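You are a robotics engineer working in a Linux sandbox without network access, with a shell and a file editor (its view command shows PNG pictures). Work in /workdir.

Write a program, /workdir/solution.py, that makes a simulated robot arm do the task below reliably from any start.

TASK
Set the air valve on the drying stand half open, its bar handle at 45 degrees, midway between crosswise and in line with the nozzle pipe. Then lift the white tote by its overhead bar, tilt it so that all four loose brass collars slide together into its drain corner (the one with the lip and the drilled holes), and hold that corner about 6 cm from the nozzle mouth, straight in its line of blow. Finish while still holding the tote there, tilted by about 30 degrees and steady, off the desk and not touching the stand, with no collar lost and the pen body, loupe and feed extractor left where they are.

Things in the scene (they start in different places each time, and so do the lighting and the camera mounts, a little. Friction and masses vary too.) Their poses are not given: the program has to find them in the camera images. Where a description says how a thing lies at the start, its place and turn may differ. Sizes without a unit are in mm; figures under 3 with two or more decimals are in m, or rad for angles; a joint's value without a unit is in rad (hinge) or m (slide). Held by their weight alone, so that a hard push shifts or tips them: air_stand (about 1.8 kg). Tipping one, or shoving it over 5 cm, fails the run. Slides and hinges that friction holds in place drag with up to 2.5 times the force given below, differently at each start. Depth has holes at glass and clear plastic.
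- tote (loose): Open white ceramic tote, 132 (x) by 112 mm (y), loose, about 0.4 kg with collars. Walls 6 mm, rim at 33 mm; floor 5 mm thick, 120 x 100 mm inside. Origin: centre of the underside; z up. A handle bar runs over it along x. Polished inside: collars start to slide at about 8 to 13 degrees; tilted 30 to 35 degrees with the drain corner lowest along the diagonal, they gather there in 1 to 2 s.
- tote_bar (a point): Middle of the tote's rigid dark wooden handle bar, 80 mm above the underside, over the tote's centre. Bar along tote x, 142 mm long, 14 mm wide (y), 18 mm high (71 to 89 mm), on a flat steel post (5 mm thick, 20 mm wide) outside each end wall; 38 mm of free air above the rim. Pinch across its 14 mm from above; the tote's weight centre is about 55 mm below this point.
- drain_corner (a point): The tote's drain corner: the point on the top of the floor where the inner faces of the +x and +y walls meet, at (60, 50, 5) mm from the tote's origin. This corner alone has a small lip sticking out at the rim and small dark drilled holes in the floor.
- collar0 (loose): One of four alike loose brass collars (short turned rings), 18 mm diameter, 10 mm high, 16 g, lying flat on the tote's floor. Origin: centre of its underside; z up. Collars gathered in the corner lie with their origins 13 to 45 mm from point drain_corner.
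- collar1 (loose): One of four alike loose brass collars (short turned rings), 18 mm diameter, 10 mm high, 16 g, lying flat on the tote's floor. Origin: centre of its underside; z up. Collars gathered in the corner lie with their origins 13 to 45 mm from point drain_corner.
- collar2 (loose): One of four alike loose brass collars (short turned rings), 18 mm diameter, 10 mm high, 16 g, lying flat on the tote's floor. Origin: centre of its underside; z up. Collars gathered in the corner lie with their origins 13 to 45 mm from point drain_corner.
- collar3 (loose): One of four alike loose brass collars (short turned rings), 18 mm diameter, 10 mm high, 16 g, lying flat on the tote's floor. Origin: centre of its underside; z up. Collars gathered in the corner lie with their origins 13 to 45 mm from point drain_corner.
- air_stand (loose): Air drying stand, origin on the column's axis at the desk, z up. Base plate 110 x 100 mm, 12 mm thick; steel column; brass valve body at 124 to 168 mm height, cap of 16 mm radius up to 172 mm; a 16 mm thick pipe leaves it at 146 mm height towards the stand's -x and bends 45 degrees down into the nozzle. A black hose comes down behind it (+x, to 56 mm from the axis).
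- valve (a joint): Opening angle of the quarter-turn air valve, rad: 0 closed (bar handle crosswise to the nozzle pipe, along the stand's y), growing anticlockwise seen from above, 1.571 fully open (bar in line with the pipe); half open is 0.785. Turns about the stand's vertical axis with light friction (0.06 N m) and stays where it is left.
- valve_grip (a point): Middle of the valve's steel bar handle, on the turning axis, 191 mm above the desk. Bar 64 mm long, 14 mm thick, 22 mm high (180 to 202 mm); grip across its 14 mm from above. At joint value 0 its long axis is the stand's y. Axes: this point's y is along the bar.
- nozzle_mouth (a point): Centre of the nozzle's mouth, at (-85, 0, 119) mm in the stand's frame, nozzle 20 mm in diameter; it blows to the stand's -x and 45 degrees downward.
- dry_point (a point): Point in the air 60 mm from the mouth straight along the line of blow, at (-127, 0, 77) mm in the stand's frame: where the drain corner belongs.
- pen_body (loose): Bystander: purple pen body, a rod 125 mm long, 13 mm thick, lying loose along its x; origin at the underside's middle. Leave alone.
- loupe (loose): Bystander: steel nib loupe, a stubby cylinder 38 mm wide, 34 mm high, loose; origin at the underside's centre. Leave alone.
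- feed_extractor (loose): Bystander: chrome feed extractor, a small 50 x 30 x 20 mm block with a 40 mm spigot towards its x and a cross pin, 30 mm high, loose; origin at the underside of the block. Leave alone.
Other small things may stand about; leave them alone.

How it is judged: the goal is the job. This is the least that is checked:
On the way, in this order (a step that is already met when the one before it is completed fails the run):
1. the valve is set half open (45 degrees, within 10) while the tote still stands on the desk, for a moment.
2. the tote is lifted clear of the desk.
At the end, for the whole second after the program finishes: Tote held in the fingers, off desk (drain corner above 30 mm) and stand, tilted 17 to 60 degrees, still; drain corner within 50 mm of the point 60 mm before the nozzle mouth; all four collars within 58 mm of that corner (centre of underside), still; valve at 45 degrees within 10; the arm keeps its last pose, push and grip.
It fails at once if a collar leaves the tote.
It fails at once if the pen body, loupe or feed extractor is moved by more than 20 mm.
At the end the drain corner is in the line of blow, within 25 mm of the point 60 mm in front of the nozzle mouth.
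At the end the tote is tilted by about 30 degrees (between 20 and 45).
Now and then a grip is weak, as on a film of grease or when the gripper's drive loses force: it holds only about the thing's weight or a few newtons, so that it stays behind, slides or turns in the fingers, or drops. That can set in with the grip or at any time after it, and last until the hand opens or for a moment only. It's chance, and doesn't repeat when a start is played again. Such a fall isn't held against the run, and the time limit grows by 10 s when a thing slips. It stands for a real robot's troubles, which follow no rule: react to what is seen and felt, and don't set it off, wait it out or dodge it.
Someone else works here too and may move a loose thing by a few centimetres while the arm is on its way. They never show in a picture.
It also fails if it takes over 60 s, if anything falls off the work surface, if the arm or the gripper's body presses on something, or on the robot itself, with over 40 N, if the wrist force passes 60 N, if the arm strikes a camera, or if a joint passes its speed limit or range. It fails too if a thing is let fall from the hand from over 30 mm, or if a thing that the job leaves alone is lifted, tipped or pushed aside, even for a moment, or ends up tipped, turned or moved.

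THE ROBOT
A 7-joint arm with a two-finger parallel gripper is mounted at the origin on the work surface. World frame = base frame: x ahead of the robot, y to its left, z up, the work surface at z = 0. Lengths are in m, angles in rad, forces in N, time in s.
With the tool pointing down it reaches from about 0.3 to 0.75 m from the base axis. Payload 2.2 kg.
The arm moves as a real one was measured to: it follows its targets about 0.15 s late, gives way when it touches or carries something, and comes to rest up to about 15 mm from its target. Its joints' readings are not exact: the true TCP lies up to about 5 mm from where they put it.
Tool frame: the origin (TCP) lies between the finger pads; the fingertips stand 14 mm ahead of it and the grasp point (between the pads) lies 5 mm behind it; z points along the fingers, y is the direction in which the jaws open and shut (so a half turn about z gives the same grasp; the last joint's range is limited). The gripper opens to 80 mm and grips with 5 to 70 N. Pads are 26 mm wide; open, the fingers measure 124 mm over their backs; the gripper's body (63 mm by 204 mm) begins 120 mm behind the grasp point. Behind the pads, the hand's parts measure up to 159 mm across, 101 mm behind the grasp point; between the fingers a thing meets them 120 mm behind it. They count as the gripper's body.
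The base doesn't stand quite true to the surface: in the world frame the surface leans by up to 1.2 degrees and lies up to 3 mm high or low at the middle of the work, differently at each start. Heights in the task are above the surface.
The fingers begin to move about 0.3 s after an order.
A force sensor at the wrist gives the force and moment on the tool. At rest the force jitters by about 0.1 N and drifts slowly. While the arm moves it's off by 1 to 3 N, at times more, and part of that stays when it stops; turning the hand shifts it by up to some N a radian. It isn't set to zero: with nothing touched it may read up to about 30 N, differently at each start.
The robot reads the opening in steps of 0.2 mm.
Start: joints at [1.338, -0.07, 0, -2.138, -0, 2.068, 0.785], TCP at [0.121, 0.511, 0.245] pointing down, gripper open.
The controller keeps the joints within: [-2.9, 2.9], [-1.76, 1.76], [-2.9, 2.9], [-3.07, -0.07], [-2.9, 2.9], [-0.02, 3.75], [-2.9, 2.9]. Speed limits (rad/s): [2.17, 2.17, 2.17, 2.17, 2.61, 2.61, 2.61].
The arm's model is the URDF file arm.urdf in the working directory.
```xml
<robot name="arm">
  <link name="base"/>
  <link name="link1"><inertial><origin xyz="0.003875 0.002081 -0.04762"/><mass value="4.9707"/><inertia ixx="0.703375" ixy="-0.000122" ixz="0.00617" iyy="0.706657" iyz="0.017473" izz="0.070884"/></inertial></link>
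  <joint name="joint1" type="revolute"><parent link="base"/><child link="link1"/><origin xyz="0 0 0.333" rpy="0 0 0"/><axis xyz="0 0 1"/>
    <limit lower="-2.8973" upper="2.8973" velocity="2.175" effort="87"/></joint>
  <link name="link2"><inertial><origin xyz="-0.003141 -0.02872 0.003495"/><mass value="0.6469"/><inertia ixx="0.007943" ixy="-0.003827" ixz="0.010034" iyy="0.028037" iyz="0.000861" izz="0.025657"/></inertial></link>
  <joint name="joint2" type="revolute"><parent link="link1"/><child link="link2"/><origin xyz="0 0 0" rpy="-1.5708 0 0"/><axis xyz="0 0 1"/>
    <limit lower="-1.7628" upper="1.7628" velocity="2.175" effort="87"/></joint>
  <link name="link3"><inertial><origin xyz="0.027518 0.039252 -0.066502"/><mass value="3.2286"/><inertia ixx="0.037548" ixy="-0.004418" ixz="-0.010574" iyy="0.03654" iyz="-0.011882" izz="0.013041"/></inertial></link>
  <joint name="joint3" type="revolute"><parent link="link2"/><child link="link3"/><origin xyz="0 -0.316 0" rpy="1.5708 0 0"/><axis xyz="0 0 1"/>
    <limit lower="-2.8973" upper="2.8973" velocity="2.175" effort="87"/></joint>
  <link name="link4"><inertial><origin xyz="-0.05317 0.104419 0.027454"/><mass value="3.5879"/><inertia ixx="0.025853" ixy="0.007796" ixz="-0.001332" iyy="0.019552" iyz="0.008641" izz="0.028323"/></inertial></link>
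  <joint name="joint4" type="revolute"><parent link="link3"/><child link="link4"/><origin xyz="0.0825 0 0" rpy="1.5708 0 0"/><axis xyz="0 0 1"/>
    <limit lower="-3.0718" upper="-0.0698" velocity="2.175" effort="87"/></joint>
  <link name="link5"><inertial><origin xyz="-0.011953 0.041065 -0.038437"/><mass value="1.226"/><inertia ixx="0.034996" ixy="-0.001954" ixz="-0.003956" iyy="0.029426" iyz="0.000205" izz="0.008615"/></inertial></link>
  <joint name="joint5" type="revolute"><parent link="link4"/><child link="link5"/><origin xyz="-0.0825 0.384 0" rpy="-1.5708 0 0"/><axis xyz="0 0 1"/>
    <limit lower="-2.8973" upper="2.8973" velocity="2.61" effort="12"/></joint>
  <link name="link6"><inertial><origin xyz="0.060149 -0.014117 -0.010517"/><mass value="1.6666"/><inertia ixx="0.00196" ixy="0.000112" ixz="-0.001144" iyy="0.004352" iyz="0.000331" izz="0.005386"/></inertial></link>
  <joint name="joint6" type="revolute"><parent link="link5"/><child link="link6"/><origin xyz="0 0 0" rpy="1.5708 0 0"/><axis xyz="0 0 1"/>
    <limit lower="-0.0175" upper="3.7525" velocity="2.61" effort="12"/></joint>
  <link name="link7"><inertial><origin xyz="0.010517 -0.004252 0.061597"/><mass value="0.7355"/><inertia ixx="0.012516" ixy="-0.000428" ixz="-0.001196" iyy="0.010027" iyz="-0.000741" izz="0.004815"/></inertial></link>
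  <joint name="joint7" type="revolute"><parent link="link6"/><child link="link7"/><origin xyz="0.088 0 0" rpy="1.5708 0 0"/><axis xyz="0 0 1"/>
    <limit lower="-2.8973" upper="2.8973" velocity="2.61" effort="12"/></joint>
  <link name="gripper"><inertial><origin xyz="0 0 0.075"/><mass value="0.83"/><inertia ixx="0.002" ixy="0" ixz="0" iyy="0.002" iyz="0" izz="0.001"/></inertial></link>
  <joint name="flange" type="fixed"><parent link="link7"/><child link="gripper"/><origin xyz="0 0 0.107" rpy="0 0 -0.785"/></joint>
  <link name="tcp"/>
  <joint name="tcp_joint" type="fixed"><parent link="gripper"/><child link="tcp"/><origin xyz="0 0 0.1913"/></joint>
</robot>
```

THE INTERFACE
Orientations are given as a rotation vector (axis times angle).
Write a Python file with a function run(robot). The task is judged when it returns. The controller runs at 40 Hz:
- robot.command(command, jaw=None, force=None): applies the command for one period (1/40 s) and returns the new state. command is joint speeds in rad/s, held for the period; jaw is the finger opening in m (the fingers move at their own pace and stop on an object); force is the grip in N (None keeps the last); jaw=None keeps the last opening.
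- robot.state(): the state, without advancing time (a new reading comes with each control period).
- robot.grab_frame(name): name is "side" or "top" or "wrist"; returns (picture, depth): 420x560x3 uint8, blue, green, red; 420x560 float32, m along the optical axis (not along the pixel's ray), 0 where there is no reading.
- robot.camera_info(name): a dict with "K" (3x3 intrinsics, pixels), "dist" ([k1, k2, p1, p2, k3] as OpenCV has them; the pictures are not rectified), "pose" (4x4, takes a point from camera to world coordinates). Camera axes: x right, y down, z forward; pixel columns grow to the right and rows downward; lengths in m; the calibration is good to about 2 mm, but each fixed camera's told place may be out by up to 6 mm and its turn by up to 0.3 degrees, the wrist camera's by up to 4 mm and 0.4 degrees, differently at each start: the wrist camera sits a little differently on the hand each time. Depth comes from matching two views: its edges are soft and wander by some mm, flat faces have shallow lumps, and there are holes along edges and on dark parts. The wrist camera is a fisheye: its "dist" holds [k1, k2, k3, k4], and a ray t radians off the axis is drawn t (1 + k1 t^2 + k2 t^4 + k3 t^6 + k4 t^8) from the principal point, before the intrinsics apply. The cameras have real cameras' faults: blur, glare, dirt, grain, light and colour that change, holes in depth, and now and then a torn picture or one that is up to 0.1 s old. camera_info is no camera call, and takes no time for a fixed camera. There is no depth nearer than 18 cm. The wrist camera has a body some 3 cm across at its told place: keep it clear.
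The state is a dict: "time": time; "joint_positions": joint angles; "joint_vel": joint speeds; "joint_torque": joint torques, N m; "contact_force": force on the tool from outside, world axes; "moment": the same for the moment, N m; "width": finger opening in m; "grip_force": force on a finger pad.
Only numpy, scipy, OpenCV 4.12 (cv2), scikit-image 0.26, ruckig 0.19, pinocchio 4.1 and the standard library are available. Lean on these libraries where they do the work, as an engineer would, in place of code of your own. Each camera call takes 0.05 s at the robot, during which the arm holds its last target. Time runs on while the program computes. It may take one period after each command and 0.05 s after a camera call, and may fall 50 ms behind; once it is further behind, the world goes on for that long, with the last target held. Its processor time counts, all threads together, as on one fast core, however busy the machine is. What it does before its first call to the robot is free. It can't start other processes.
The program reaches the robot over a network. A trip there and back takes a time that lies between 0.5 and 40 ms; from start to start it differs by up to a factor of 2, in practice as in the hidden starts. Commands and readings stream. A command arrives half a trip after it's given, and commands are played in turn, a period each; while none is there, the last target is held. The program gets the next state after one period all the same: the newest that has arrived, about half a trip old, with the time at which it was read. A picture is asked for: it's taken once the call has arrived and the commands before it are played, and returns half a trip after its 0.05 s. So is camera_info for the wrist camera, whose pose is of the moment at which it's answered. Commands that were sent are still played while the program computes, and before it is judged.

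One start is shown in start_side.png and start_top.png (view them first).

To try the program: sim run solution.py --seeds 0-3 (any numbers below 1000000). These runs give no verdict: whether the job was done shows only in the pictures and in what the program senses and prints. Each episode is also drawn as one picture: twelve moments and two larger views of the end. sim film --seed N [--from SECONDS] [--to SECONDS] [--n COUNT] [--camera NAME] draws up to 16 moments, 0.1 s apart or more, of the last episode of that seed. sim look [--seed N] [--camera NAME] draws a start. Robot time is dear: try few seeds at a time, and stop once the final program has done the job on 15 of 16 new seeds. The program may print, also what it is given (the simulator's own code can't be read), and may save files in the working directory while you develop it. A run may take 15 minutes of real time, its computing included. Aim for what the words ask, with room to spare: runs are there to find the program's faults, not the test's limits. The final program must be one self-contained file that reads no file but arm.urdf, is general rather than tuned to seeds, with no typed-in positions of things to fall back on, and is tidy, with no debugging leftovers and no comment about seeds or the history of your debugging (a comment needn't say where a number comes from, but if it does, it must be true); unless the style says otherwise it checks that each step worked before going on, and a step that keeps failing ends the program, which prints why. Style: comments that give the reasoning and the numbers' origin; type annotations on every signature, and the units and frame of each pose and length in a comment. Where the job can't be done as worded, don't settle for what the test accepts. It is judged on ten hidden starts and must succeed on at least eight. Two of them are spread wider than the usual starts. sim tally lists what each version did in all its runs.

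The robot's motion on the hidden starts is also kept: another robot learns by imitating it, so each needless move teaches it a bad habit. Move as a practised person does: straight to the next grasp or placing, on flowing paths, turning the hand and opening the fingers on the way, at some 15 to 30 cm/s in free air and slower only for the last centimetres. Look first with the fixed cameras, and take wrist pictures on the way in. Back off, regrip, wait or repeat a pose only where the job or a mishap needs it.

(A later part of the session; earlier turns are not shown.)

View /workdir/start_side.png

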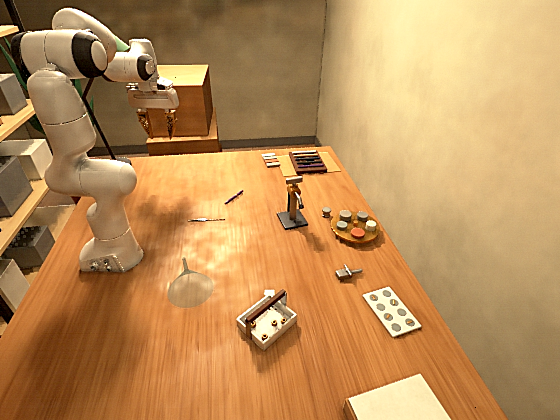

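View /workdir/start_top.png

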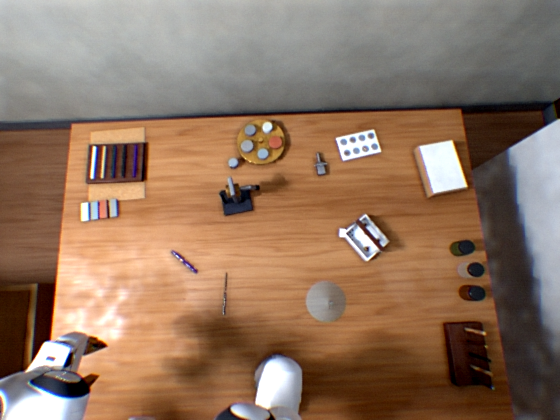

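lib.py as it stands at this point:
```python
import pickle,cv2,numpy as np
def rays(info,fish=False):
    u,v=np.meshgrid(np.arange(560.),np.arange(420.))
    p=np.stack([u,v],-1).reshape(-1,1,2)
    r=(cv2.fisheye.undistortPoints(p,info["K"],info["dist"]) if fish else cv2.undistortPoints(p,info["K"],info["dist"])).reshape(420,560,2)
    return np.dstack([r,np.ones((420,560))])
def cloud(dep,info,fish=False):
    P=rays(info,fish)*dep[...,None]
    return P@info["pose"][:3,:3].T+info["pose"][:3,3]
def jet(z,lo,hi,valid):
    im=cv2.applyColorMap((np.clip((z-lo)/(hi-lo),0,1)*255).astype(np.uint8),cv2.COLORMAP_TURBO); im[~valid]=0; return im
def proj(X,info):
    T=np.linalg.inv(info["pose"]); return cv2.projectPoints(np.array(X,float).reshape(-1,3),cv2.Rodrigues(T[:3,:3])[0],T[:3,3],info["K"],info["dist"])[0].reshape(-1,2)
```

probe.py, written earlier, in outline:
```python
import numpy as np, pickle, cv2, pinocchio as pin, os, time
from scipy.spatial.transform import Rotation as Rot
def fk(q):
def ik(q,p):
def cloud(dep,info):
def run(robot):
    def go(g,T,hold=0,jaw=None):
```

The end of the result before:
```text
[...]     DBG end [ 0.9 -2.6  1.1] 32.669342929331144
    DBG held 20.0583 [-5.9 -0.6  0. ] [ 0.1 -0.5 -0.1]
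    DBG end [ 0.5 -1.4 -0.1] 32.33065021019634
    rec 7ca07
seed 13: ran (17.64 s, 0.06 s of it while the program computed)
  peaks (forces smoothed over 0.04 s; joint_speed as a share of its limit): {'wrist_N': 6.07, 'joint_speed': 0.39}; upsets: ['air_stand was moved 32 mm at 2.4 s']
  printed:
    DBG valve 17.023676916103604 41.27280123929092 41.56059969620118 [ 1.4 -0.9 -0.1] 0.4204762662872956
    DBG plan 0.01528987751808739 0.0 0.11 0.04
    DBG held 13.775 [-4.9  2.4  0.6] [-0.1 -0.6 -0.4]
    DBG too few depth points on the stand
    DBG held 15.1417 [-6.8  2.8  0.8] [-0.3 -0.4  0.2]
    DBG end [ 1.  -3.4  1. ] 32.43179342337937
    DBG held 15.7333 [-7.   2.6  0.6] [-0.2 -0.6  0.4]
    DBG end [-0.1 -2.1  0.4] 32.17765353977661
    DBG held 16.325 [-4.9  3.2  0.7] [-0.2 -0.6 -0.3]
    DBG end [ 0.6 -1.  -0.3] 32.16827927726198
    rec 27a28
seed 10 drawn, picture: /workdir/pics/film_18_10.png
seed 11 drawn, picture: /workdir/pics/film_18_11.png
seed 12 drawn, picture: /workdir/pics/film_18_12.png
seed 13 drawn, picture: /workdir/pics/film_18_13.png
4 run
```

View /workdir/pics/film_18_12.png

```bash
cd /workdir; cat > show.py <<'E'
import sys,pickle,cv2,numpy as np
from lib import *
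rows=[]
for k in sys.argv[1:]:
    d=pickle.load(open(f"rec/{k}.pkl","rb"));W=[f for f in d["frames"] if f[0]=="wrist"]
    W=W[:7]+W[-1:] if len(W)>8 else W
    a=[f[1][0][70:310,120:380] for f in W];b=[jet(f[1][1],.17,.45,f[1][1]>0)[70:310,120:380] for f in W]
    for r in(a,b):rows.append(np.hstack(r+[r[0]*0]*(8-len(r))))
cv2.imwrite("pics/a.png",np.vstack(rows))
E
cat > lg.py <<'E'
import sys,pickle,numpy as np,solution as S
from probe import fk
np.set_printoptions(precision=1,suppress=True,linewidth=170)
d=pickle.load(open(f"rec/{sys.argv[1]}.pkl","rb"));t0,t1,n=map(float,sys.argv[2:5])
print([round(f[2]["time"],2) for f in d["frames"]])
L=d["log"]
for i in range(1,len(L),int(n)):
    c,j,f,s=L[i]
    if t0<=s["time"]<=t1:
        p=S.pose_of(fk(s["joint_positions"]));pp=S.pose_of(fk(L[i-1][3]["joint_positions"]))
        print("%.2f"%s["time"],p[:3]*1000,np.degrees(p[3:]),"v%3.0f"%(np.linalg.norm((p-pp)[:3])/max(s["time"]-L[i-1][3]["time"],1e-3)*1000),"F",s["contact_force"],"M",s["moment"]*100,"w %.1f g %.0f j %s"%(s["width"]*1e3,s["grip_force"],j))
E
python show.py e265f 39e71 7ca07 27a28; python lg.py 39e71 0 17 5
```

View /workdir/pics/a.png

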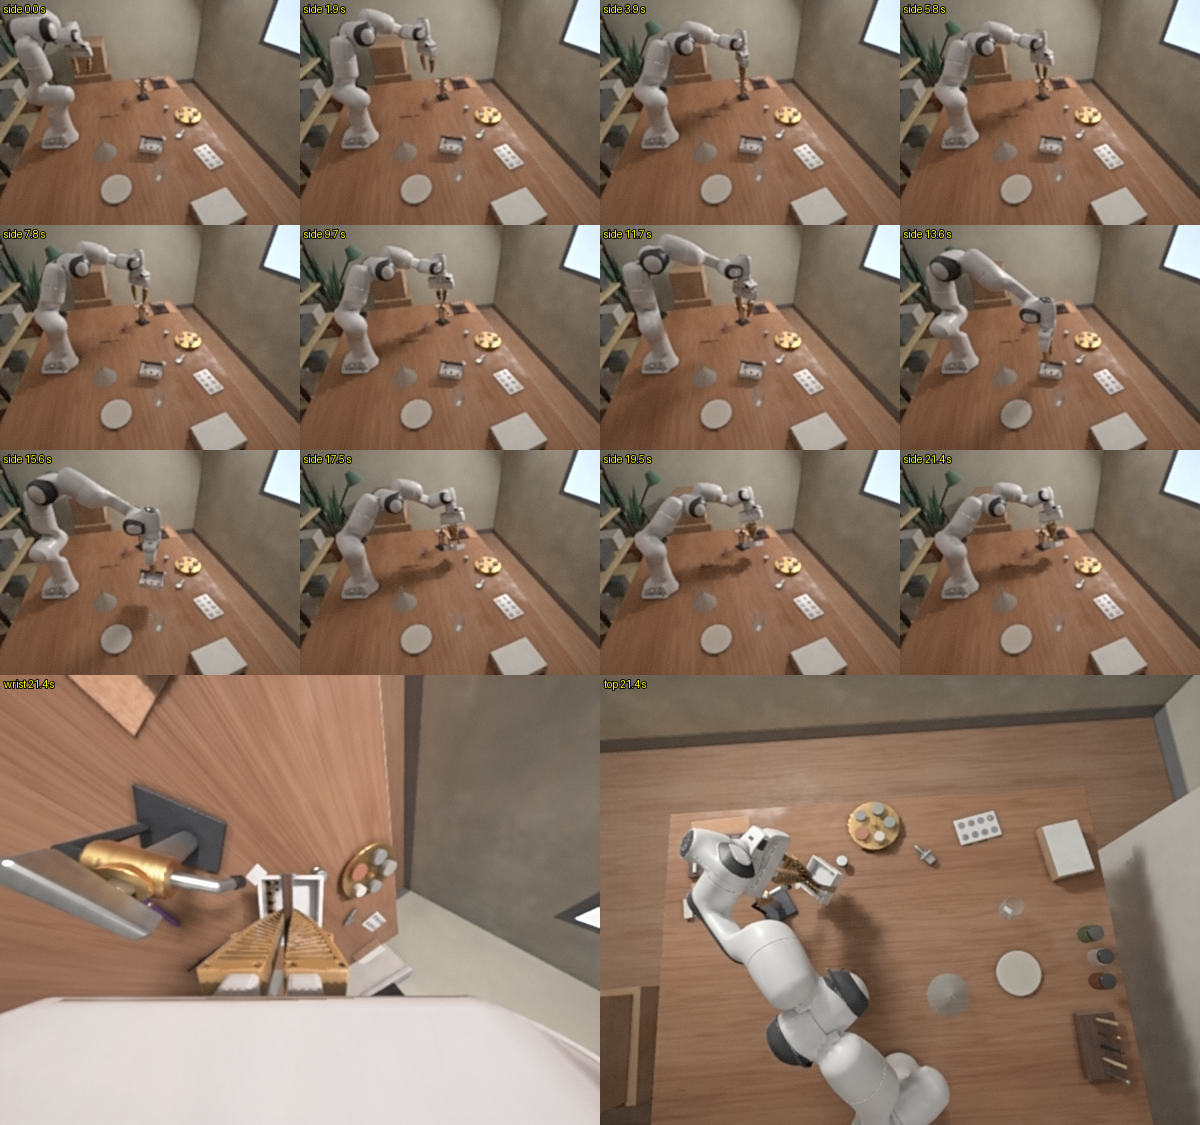

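```text
[0.0, 2.22, 5.72, 7.92, 12.62, 13.99, 14.57, 15.17]
0.24 [120.9 510.  244.4] [-0.1  0.  76.7] v  0 F [-3.9  2.5 -3.1] M [-5.  -1.2  4.1] w 80.4 g 0 j 0.08
0.37 [120.9 510.  244.4] [-0.1  0.  76.7] v  0 F [-3.7  2.6 -3.1] M [-4.  -1.2  4.3] w 80.4 g 0 j 0.08
0.49 [122.4 509.6 244.4] [-0.1  0.  76.5] v 32 F [-5.2  2.6 -3.1] M [ 0.6 13.8  5.2] w 80.4 g 0 j 0.08
0.62 [135.  505.2 243.4] [-0.2  0.1 74.9] v167 F [-5.2  4.3 -3.6] M [ 9.9 20.7  6.3] w 80.1 g 0 j 0.08
0.74 [163.5 492.3 243.3] [-0.2  0.3 71. ] v296 F [-4.7  3.2 -4.1] M [6.  4.5 6.7] w 79.9 g 0 j 0.08
0.87 [197.3 472.5 246.5] [-0.   0.4 66.1] v312 F [-2.6  1.7 -2.5] M [ -2.8 -10.3   4.2] w 79.9 g 0 j 0.08
0.99 [226.8 451.4 251. ] [ 0.2  0.5 61. ] v282 F [-4.   1.8 -2.4] M [-5.5 -3.3  5.2] w 79.9 g 0 j 0.08
1.12 [254.4 431.  254.6] [ 0.4  0.4 55.9] v275 F [-5.6  2.4 -4. ] M [-4.5  0.3  6.4] w 79.9 g 0 j 0.08
1.24 [283.  410.9 257.2] [ 0.5  0.2 50.8] v283 F [-4.9  3.8 -3. ] M [-0.1  0.6  5.1] w 79.9 g 0 j 0.08
1.37 [311.7 389.9 258.4] [ 0.6  0.1 45.6] v284 F [-4.7  0.9 -3.8] M [-3.2  2.1  7.3] w 79.9 g 0 j 0.08
1.49 [339.7 368.6 260.9] [ 0.8 -0.2 40.4] v281 F [-3.   1.9 -3.1] M [-2.1  1.8  6. ] w 79.9 g 0 j 0.08
1.62 [367.  347.5 266.3] [ 1.1 -0.6 35.3] v279 F [-5.5  2.2 -2.9] M [-4.9  5.7  4.5] w 79.9 g 0 j 0.08
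1.74 [394.  327.  271.2] [ 1.2 -1.  30.2] v266 F [-4.1  2.7 -1.8] M [-7.2  2.8  5. ] w 79.9 g 0 j 0.08
1.87 [416.7 311.3 272.8] [ 1.1 -1.2 26.1] v180 F [-3.7  1.7 -2.2] M [-15.4  -7.4   3. ] w 79.9 g 0 j 0.08
1.99 [427.4 305.6 270.8] [ 0.8 -1.  23.9] v 55 F [-3.3  1.8 -2.3] M [-10.4  -9.    3.3] w 79.9 g 0 j 0.08
2.12 [425.7 307.2 261.7] [ 0.1 -0.3 23. ] v102 F [-4.   3.  -2.4] M [ 6.8 -1.   6. ] w 79.9 g 0 j 0.08
2.33 [420.5 308.  241.9] [-1.3  1.3 22.6] v 83 F [-4.2  2.7 -4.2] M [9.8 3.  4.5] w 79.9 g 0 j 0.08
2.45 [421.4 307.4 239.9] [-1.4  1.4 22.5] v 11 F [-4.5  2.6 -2.1] M [6.5 3.8 5.5] w 79.9 g 0 j 0.08
2.58 [423.7 308.2 240.5] [-1.1  1.  22.4] v 23 F [-4.7  2.6 -2.7] M [7.  1.8 6.5] w 79.9 g 0 j 0.08
2.70 [426.5 309.4 239.5] [-0.7  0.5 22.4] v 34 F [-4.4  3.  -1.9] M [8.8 3.4 5.4] w 79.9 g 0 j 0.0
2.83 [430.1 309.5 231.5] [-0.6  0.  22.3] v 98 F [-4.1  2.2 -1.9] M [4.8 6.9 5.2] w 79.9 g 0 j 0.0
2.95 [436.1 310.1 216.7] [-0.6 -0.2 22.1] v140 F [-4.7  2.5 -2.2] M [3.3 6.6 5.2] w 79.9 g 0 j 0.0
3.08 [443.  311.5 200.5] [-0.8 -0.4 21.9] v135 F [-4.1  2.8 -2.7] M [8.2 3.1 6. ] w 74.6 g 0 j 0.0
3.20 [447.9 312.6 188.4] [-0.9 -0.5 21.8] v 78 F [-4.6  2.5 -3.8] M [6.6 2.7 6.5] w 62.6 g 0 j 0.0
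3.33 [450.7 314.1 185.2] [-0.8 -0.6 21.8] v 21 F [-4.1  2.8 -3.8] M [7.7 4.6 5.6] w 50.2 g 0 j 0.0
3.45 [452.9 316.  187.8] [-0.6 -0.9 22.1] v 34 F [-4.   3.  -2.4] M [8.5 8.4 6.4] w 37.7 g 0 j 0.0
3.58 [454.5 317.2 189.8] [-0.5 -1.1 22.5] v 14 F [-4.6  2.6 -2.6] M [6.6 7.1 4.5] w 25.3 g 0 j 0.0
3.70 [455.1 316.8 190.1] [-0.5 -1.2 22.8] v 19 F [-6.   1.9 -2.4] M [-13.6  45.8   3.9] w 12.8 g 17 j 0.0
3.83 [455.1 316.8 190.1] [-0.5 -1.2 23. ] v  1 F [-5.5  1.9 -2.6] M [-16.4  46.4   1.7] w 12.1 g 25 j 0.0
3.95 [455.1 316.8 190.1] [-0.5 -1.2 23.1] v  0 F [-5.5  2.1 -2.3] M [-24.8  41.7   0.2] w 12.1 g 25 j 0.0
4.08 [455.1 316.8 190.1] [-0.5 -1.2 24.5] v  0 F [-5.5  1.5 -2.1] M [-23.   39.6  -6.3] w 12.1 g 25 j 0.0
4.20 [455.1 316.8 190.1] [-0.5 -1.2 28.7] v  0 F [-6.2  2.  -2.5] M [-20.9  43.   -7.3] w 12.1 g 25 j 0.0
4.33 [455.1 316.8 190.1] [-0.4 -1.1 35.6] v  0 F [-5.8  1.2 -3. ] M [-17.8  53.5  -7.8] w 12.1 g 25 j 0.0
4.45 [455.2 316.9 190.1] [-0.4 -1.1 43.6] v  0 F [-6.2  2.2 -2.5] M [-16.4  62.5  -6. ] w 12.1 g 25 j 0.0
4.58 [455.2 316.9 190.1] [-0.4 -1.1 51.3] v  0 F [-6.7  2.1 -3.4] M [-16.8  71.2  -4.8] w 12.1 g 25 j 0.0
4.70 [455.1 316.9 190.1] [-0.4 -1.1 56.6] v  0 F [-6.5  1.6 -3.3] M [-19.7  75.7  -3.8] w 12.1 g 25 j 0.0
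4.83 [455.1 317.  190.1] [-0.4 -1.1 59. ] v  0 F [-6.4  1.8 -3.1] M [-25.   75.6  -2.7] w 12.1 g 25 j 0.08
4.95 [455.1 317.  190.1] [-0.4 -1.1 59.7] v  0 F [-6.3  1.5 -3. ] M [-27.8  74.5  -4. ] w 12.1 g 25 j 0.08
5.08 [455.1 316.9 190.1] [-0.4 -1.1 60. ] v  1 F [-6.4  1.5 -3.2] M [-23.2  66.7   0.2] w 13.8 g 2 j 0.08
5.20 [456.6 317.7 191.4] [-0.3 -1.2 60.2] v 20 F [-3.9  2.6 -2.8] M [-0.9  3.5  6.9] w 24.6 g 0 j 0.08
5.33 [457.5 318.  192. ] [-0.2 -1.3 60.3] v  3 F [-4.3  2.5 -2.9] M [-1.8  4.9  5.6] w 37.0 g 0 j 0.08
5.45 [457.9 318.  192.1] [-0.2 -1.3 60.3] v 11 F [-4.4  2.5 -3.3] M [-3.   8.3  6. ] w 49.5 g 0 j 0.08
5.58 [460.3 317.9 196.3] [-0.2 -1.5 60.3] v 63 F [-3.9  2.6 -4. ] M [3.1 4.7 5.2] w 61.9 g 0 j 0.08
5.70 [460.5 313.6 211.3] [-0.2 -1.4 60.3] v164 F [-4.2  1.7 -4.1] M [0.9 1.2 6.4] w 74.4 g 0 j 0.08
5.92 [453.7 303.4 242.1] [-0.2 -1.4 60.3] v 88 F [-4.   2.3 -1.4] M [-7.6  8.7  3.4] w 79.9 g 0 j 0.08
6.04 [450.5 301.1 243.5] [-0.4 -1.1 60.3] v 41 F [-4.5  2.4 -2.6] M [3.7 6.7 6.2] w 79.9 g 0 j 0.08
6.17 [448.5 294.4 238.4] [-0.8 -0.5 59.7] v 98 F [-4.6  4.1 -3. ] M [20.7 10.4  8.5] w 79.9 g 0 j 0.08
6.29 [451.  273.2 235.2] [-1.1  0.  55.7] v228 F [-4.4  4.1 -4.1] M [25.5  3.5  7.5] w 79.9 g 0 j 0.08
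6.42 [455.2 237.5 235.9] [-1.1  0.3 48.5] v314 F [-3.7  3.5 -4.4] M [ 6.8 -4.9  6.4] w 79.9 g 0 j 0.08
6.54 [456.1 198.6 238.1] [-0.9  0.5 40.2] v304 F [-4.1  2.7 -2.9] M [-1.7 -2.9  5.7] w 79.9 g 0 j 0.08
6.67 [454.2 162.5 239.2] [-0.8  0.6 31.7] v282 F [-4.8  3.2 -3.1] M [3.2 1.8 5.5] w 79.9 g 0 j 0.08
6.79 [452.6 127.5 239.4] [-0.7  0.7 23.1] v281 F [-3.7  2.5 -4. ] M [5.9 3.5 5.2] w 79.9 g 0 j 0.08
6.92 [452.1  92.1 239.2] [-0.7  0.8 14.4] v285 F [-3.3  2.  -1.7] M [6.1 3.5 4.4] w 79.9 g 0 j 0.08
7.04 [452.   56.6 239.2] [-0.6  0.9  5.7] v283 F [-4.2  3.4 -3.1] M [7.4 0.7 3.7] w 79.9 g 0 j 0.08
7.17 [451.9  21.5 239.3] [-0.5  0.9 -2.9] v280 F [-5.3  3.6 -2.9] M [ 8.5 -0.3  4.3] w 79.9 g 0 j 0.08
7.29 [450.4 -13.5 237.9] [ -0.4   1.1 -11.6] v281 F [-4.3  2.8 -2.2] M [10.6 -0.5  5.7] w 79.9 g 0 j 0.08
7.42 [447.2 -47.9 229.8] [ -0.3   1.  -20.3] v291 F [-5.3  3.3 -2. ] M [ 8.7 -0.3  3.4] w 79.9 g 0 j 0.08
7.54 [444.5 -78.  208.4] [ -0.3   0.8 -27.8] v299 F [-5.4  2.  -2.2] M [-7.   1.9 -0.6] w 79.9 g 0 j 0.08
7.67 [443.8 -94.7 177.9] [ -0.3   1.  -32.6] v265 F [-4.6  2.9 -2.9] M [-6.5  1.4 -0.5] w 79.9 g 0 j 0.08
7.79 [445.2 -96.5 148.3] [ -0.4   1.2 -34.4] v218 F [-3.5  3.3 -3.4] M [10.9 -2.2  2.4] w 79.9 g 0 j 0.08
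7.92 [447.6 -93.7 128.2] [ -0.6   1.2 -35. ] v121 F [-4.9  3.9 -5.1] M [19.8 -2.3  2.3] w 79.9 g 0 j 0.08
8.12 [452.8 -93.3 122.2] [ -0.7   0.6 -35.4] v 20 F [-4.2  3.5 -2.9] M [16.1 -2.5  2.8] w 79.9 g 0 j 0.08
8.25 [454.5 -93.7 122.7] [ -0.8   0.2 -35.6] v 15 F [-4.6  3.4 -3. ] M [15.3 -0.3  3.4] w 79.9 g 0 j 0.08
8.38 [456.1 -94.2 122.9] [ -0.9  -0.1 -35.8] v 14 F [-4.8  3.3 -2.5] M [16.7 -1.   1.9] w 79.9 g 0 j 0.0
8.50 [457.7 -95.8 118. ] [ -0.9  -0.4 -36.3] v 71 F [-4.4  3.7 -2.6] M [17.6  3.4  2.2] w 79.9 g 0 j 0.0
8.62 [460.1 -98.8 104.7] [ -1.   -0.5 -37. ] v133 F [-4.8  3.5 -2.1] M [15.8  2.2  3. ] w 79.9 g 0 j 0.0
8.75 [ 462.9 -102.1   87.6] [ -1.1  -0.4 -37.8] v137 F [-5.2  3.7 -3.4] M [17.   5.4  1.7] w 76.6 g 0 j 0.0
8.88 [ 467.6 -105.    74.7] [ -1.1  -0.3 -38.4] v 93 F [-3.8  3.  -3. ] M [17.2  3.   2.5] w 65.0 g 0 j 0.0
9.00 [ 472.5 -106.5   69. ] [ -1.1  -0.2 -38.8] v 42 F [-4.1  3.4 -3.3] M [16.7 -1.3  1.8] w 52.6 g 0 j 0.0
9.12 [ 476.7 -106.5   69.2] [ -1.1  -0.4 -39. ] v 32 F [-4.6  2.9 -2.9] M [16.6 -2.2  2. ] w 40.1 g 0 j 0.0
9.25 [ 479.  -105.9   70.6] [ -0.9  -0.6 -39.1] v 14 F [-4.4  3.4 -2.8] M [16.4 -0.9  1.3] w 27.7 g 0 j 0.0
9.38 [ 479.3 -105.6   70.7] [ -0.8  -0.7 -39.3] v  4 F [-4.1  3.4 -2.8] M [2.6 3.1 5.2] w 15.2 g 0 j 0.0
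9.50 [ 479.3 -105.6   70.7] [ -0.8  -0.7 -39.4] v  0 F [-4.6  3.5 -3.4] M [10.3  8.   3.7] w 11.4 g 65 j 0.0
9.62 [ 479.3 -105.6   70.7] [ -0.8  -0.7 -39.4] v  0 F [-4.6  3.5 -3.3] M [6.9 6.1 3.6] w 11.4 g 65 j 0.0
9.75 [ 479.5 -105.6   70.9] [ -0.8  -0.7 -39.4] v  5 F [-4.8  4.  -6.7] M [17.1  5.5  1.7] w 11.4 g 65 j 0.0
9.88 [ 480.8 -105.6   77.2] [ -0.8  -0.7 -39.3] v102 F [-5.   3.7 -8.2] M [19.6 12.8  1.2] w 11.4 g 65 j 0.0
10.00 [ 484.6 -106.2  100.8] [ -0.7  -0.8 -39.4] v242 F [-3.7  4.4 -7.9] M [14.7  0.2  1.1] w 11.4 g 65 j 0.0
10.12 [ 486.3 -106.4  134.7] [ -0.7  -1.1 -39.4] v277 F [-3.5  4.  -5.3] M [13.6 -4.1  2.1] w 11.4 g 65 j 0.0
10.25 [ 483.9 -104.9  165. ] [ -0.7  -1.3 -39.4] v209 F [-3.8  2.9 -4.7] M [6.7 3.4 0.7] w 11.4 g 65 j 0.0
10.38 [480.7 -98.5 181.1] [ -0.7  -1.3 -38.3] v109 F [-5.5  3.1 -5.2] M [ 2.6 15.7 -1.4] w 11.4 g 65 j 0.0
10.50 [480.4 -86.3 183.2] [ -1.1  -1.1 -35. ] v109 F [-3.1  3.3 -6.1] M [12.2 -6.9  1.6] w 11.4 g 65 j 0.0
10.62 [478.8 -71.8 179.5] [ -2.2  -0.5 -30.1] v121 F [-4.9  3.2 -6.1] M [26.1  6.   3.2] w 11.4 g 65 j 0.0
10.75 [478.3 -58.3 177.3] [ -3.8  -0.2 -24.7] v101 F [-4.6  3.5 -6.5] M [36.7  4.2  2.7] w 11.4 g 65 j 0.0
10.88 [478.9 -46.7 176.7] [ -5.6  -0.2 -19.1] v 89 F [-4.9  3.7 -6.4] M [42.7  1.7  5.2] w 11.4 g 65 j 0.0
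11.00 [479.6 -35.6 176.7] [ -7.4  -0.4 -13.4] v 90 F [-4.4  4.1 -6.4] M [49.8  4.2  4.9] w 11.4 g 65 j 0.0
11.12 [480.5 -24.1 176.6] [-9.2 -0.9 -7.7] v 94 F [-4.9  3.3 -6.7] M [60.7  7.1  5. ] w 11.4 g 65 j 0.0
11.25 [481.5 -12.3 176.8] [-11.   -1.5  -2. ] v 94 F [-4.7  2.7 -6.9] M [70.  12.3  6.2] w 11.4 g 65 j 0.0
11.38 [482.6  -0.5 177.5] [-12.7  -2.3   3.7] v 95 F [-4.9  3.5 -6. ] M [75.8 15.8  6.1] w 11.4 g 65 j 0.0
11.50 [484.   11.3 178.6] [-14.3  -3.3   9.4] v 97 F [-4.8  3.7 -6.4] M [82.1 21.3  6.2] w 11.4 g 65 j 0.0
11.62 [485.4  23.5 179.2] [-15.8  -4.4  15.2] v 99 F [-4.5  3.4 -5.7] M [86.4 24.   6.7] w 11.4 g 65 j 0.0
11.75 [486.1  36.  177.6] [-17.2  -5.4  20.9] v102 F [-3.5  3.2 -6. ] M [91.9 35.2  5.3] w 11.4 g 65 j 0.0
11.88 [488.1  48.9 175.7] [-18.4  -6.3  26.7] v107 F [-4.7  3.  -6.1] M [101.5  37.2   6.9] w 11.4 g 65 j 0.0
12.00 [490.3  61.2 174.7] [-19.8  -6.9  32.4] v 97 F [-4.6  3.9 -6.1] M [108.5  38.2   7.9] w 11.4 g 65 j 0.0
12.12 [492.1  73.1 174.2] [-21.4  -7.3  38. ] v 96 F [-3.8  3.7 -5.2] M [113.1  41.7   7.9] w 11.4 g 65 j 0.0
12.25 [493.6  85.  173.6] [-23.   -7.6  43.7] v 96 F [-4.3  3.2 -6.5] M [121.   41.6   7.5] w 11.4 g 65 j 0.0
12.38 [495.1  96.9 172.9] [-24.6  -8.   49.3] v 96 F [-4.8  3.1 -6.1] M [129.2  45.8   6.5] w 11.4 g 65 j 0.0
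12.50 [496.6 108.7 172.2] [-26.2  -8.3  54.9] v 95 F [-4.9  2.4 -5.9] M [136.8  45.5   6.6] w 11.4 g 65 j 0.0
12.62 [498.1 120.  171.5] [-27.7  -8.6  60.2] v 87 F [-4.8  3.5 -6.3] M [147.   48.9   8. ] w 11.4 g 65 j 0.0
12.84 [501.1 130.2 170.3] [-29.6  -8.7  65.6] v 15 F [-4.5  4.5 -6.6] M [167.7  48.3   9.3] w 11.4 g 65 j 0.0
12.97 [502.9 127.9 171. ] [-30.2  -8.5  66.5] v 29 F [-4.   3.3 -6.7] M [151.4  43.8   6.1] w 11.4 g 65 j 0.0
13.09 [503.7 127.9 172.4] [-30.6  -8.4  66.7] v 24 F [-4.   2.4 -5.9] M [141.3  40.8   4.7] w 11.4 g 65 j 0.0
13.22 [503.  135.6 173.6] [-30.8  -8.7  67.5] v 87 F [-4.2  2.4 -5.7] M [144.1  43.1   5.2] w 11.4 g 65 j 0.0
13.34 [501.1 149.2 173.9] [-31.   -9.2  68.1] v117 F [-4.2  3.8 -6.2] M [159.4  48.    7.6] w 11.4 g 65 j 0.0
13.47 [499.  161.5 173.4] [-31.2  -9.6  68.2] v 80 F [-4.8  4.6 -6.3] M [173.   54.6   7.3] w 11.4 g 65 j 0.0
13.59 [498.1 166.7 172.4] [-31.4  -9.5  67.7] v 21 F [-4.9  3.9 -6.1] M [169.7  52.4   7.9] w 11.4 g 65 j 0.0
13.72 [497.4 167.1 171.5] [-31.4  -9.   66.7] v 11 F [-4.2  3.2 -6.3] M [160.   46.8   7.1] w 11.4 g 65 j 0.0
13.84 [496.1 167.3 170.9] [-31.2  -8.6  65.7] v 10 F [-4.4  3.4 -6.3] M [160.3  46.3   6.2] w 11.4 g 65 j 0.0
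13.97 [495.1 167.3 170.3] [-30.9  -8.2  65. ] v  9 F [-3.8  3.6 -6.4] M [158.5  44.2   5.9] w 11.4 g 65 j 0.0
14.18 [494.2 167.3 169.6] [-30.7  -7.8  64.5] v  3 F [-4.2  3.4 -6. ] M [157.9  42.8   6.7] w 11.4 g 65 j 0.0
14.30 [494.1 167.4 169.6] [-30.7  -7.8  64.5] v  0 F [-4.2  3.5 -6. ] M [158.3  42.7   6.6] w 11.4 g 65 j 0.0
14.43 [494.1 167.4 169.6] [-30.7  -7.8  64.5] v  0 F [-4.2  3.5 -6. ] M [159.1  42.3   6.3] w 11.4 g 65 j 0.0
14.55 [494.1 167.4 169.6] [-30.7  -7.8  64.5] v  0 F [-4.1  3.5 -5.8] M [157.5  42.9   6.4] w 11.4 g 65 j 0.0
14.77 [494.1 167.4 169.6] [-30.7  -7.8  64.5] v  1 F [-4.2  3.5 -5.9] M [157.5  43.1   6. ] w 11.4 g 65 j 0.0
14.89 [494.1 167.5 169.6] [-30.7  -7.8  64.5] v  1 F [-4.2  3.5 -5.9] M [157.   41.5   7. ] w 11.4 g 65 j 0.0
15.02 [494.  167.8 169.6] [-30.7  -7.8  64.5] v  2 F [-4.2  3.4 -5.9] M [157.4  43.3   5.7] w 11.4 g 65 j 0.0
15.14 [493.9 168.  169.6] [-30.7  -7.9  64.5] v  2 F [-4.2  3.4 -5.9] M [159.2  41.9   5.8] w 11.4 g 65 j 0.0
```

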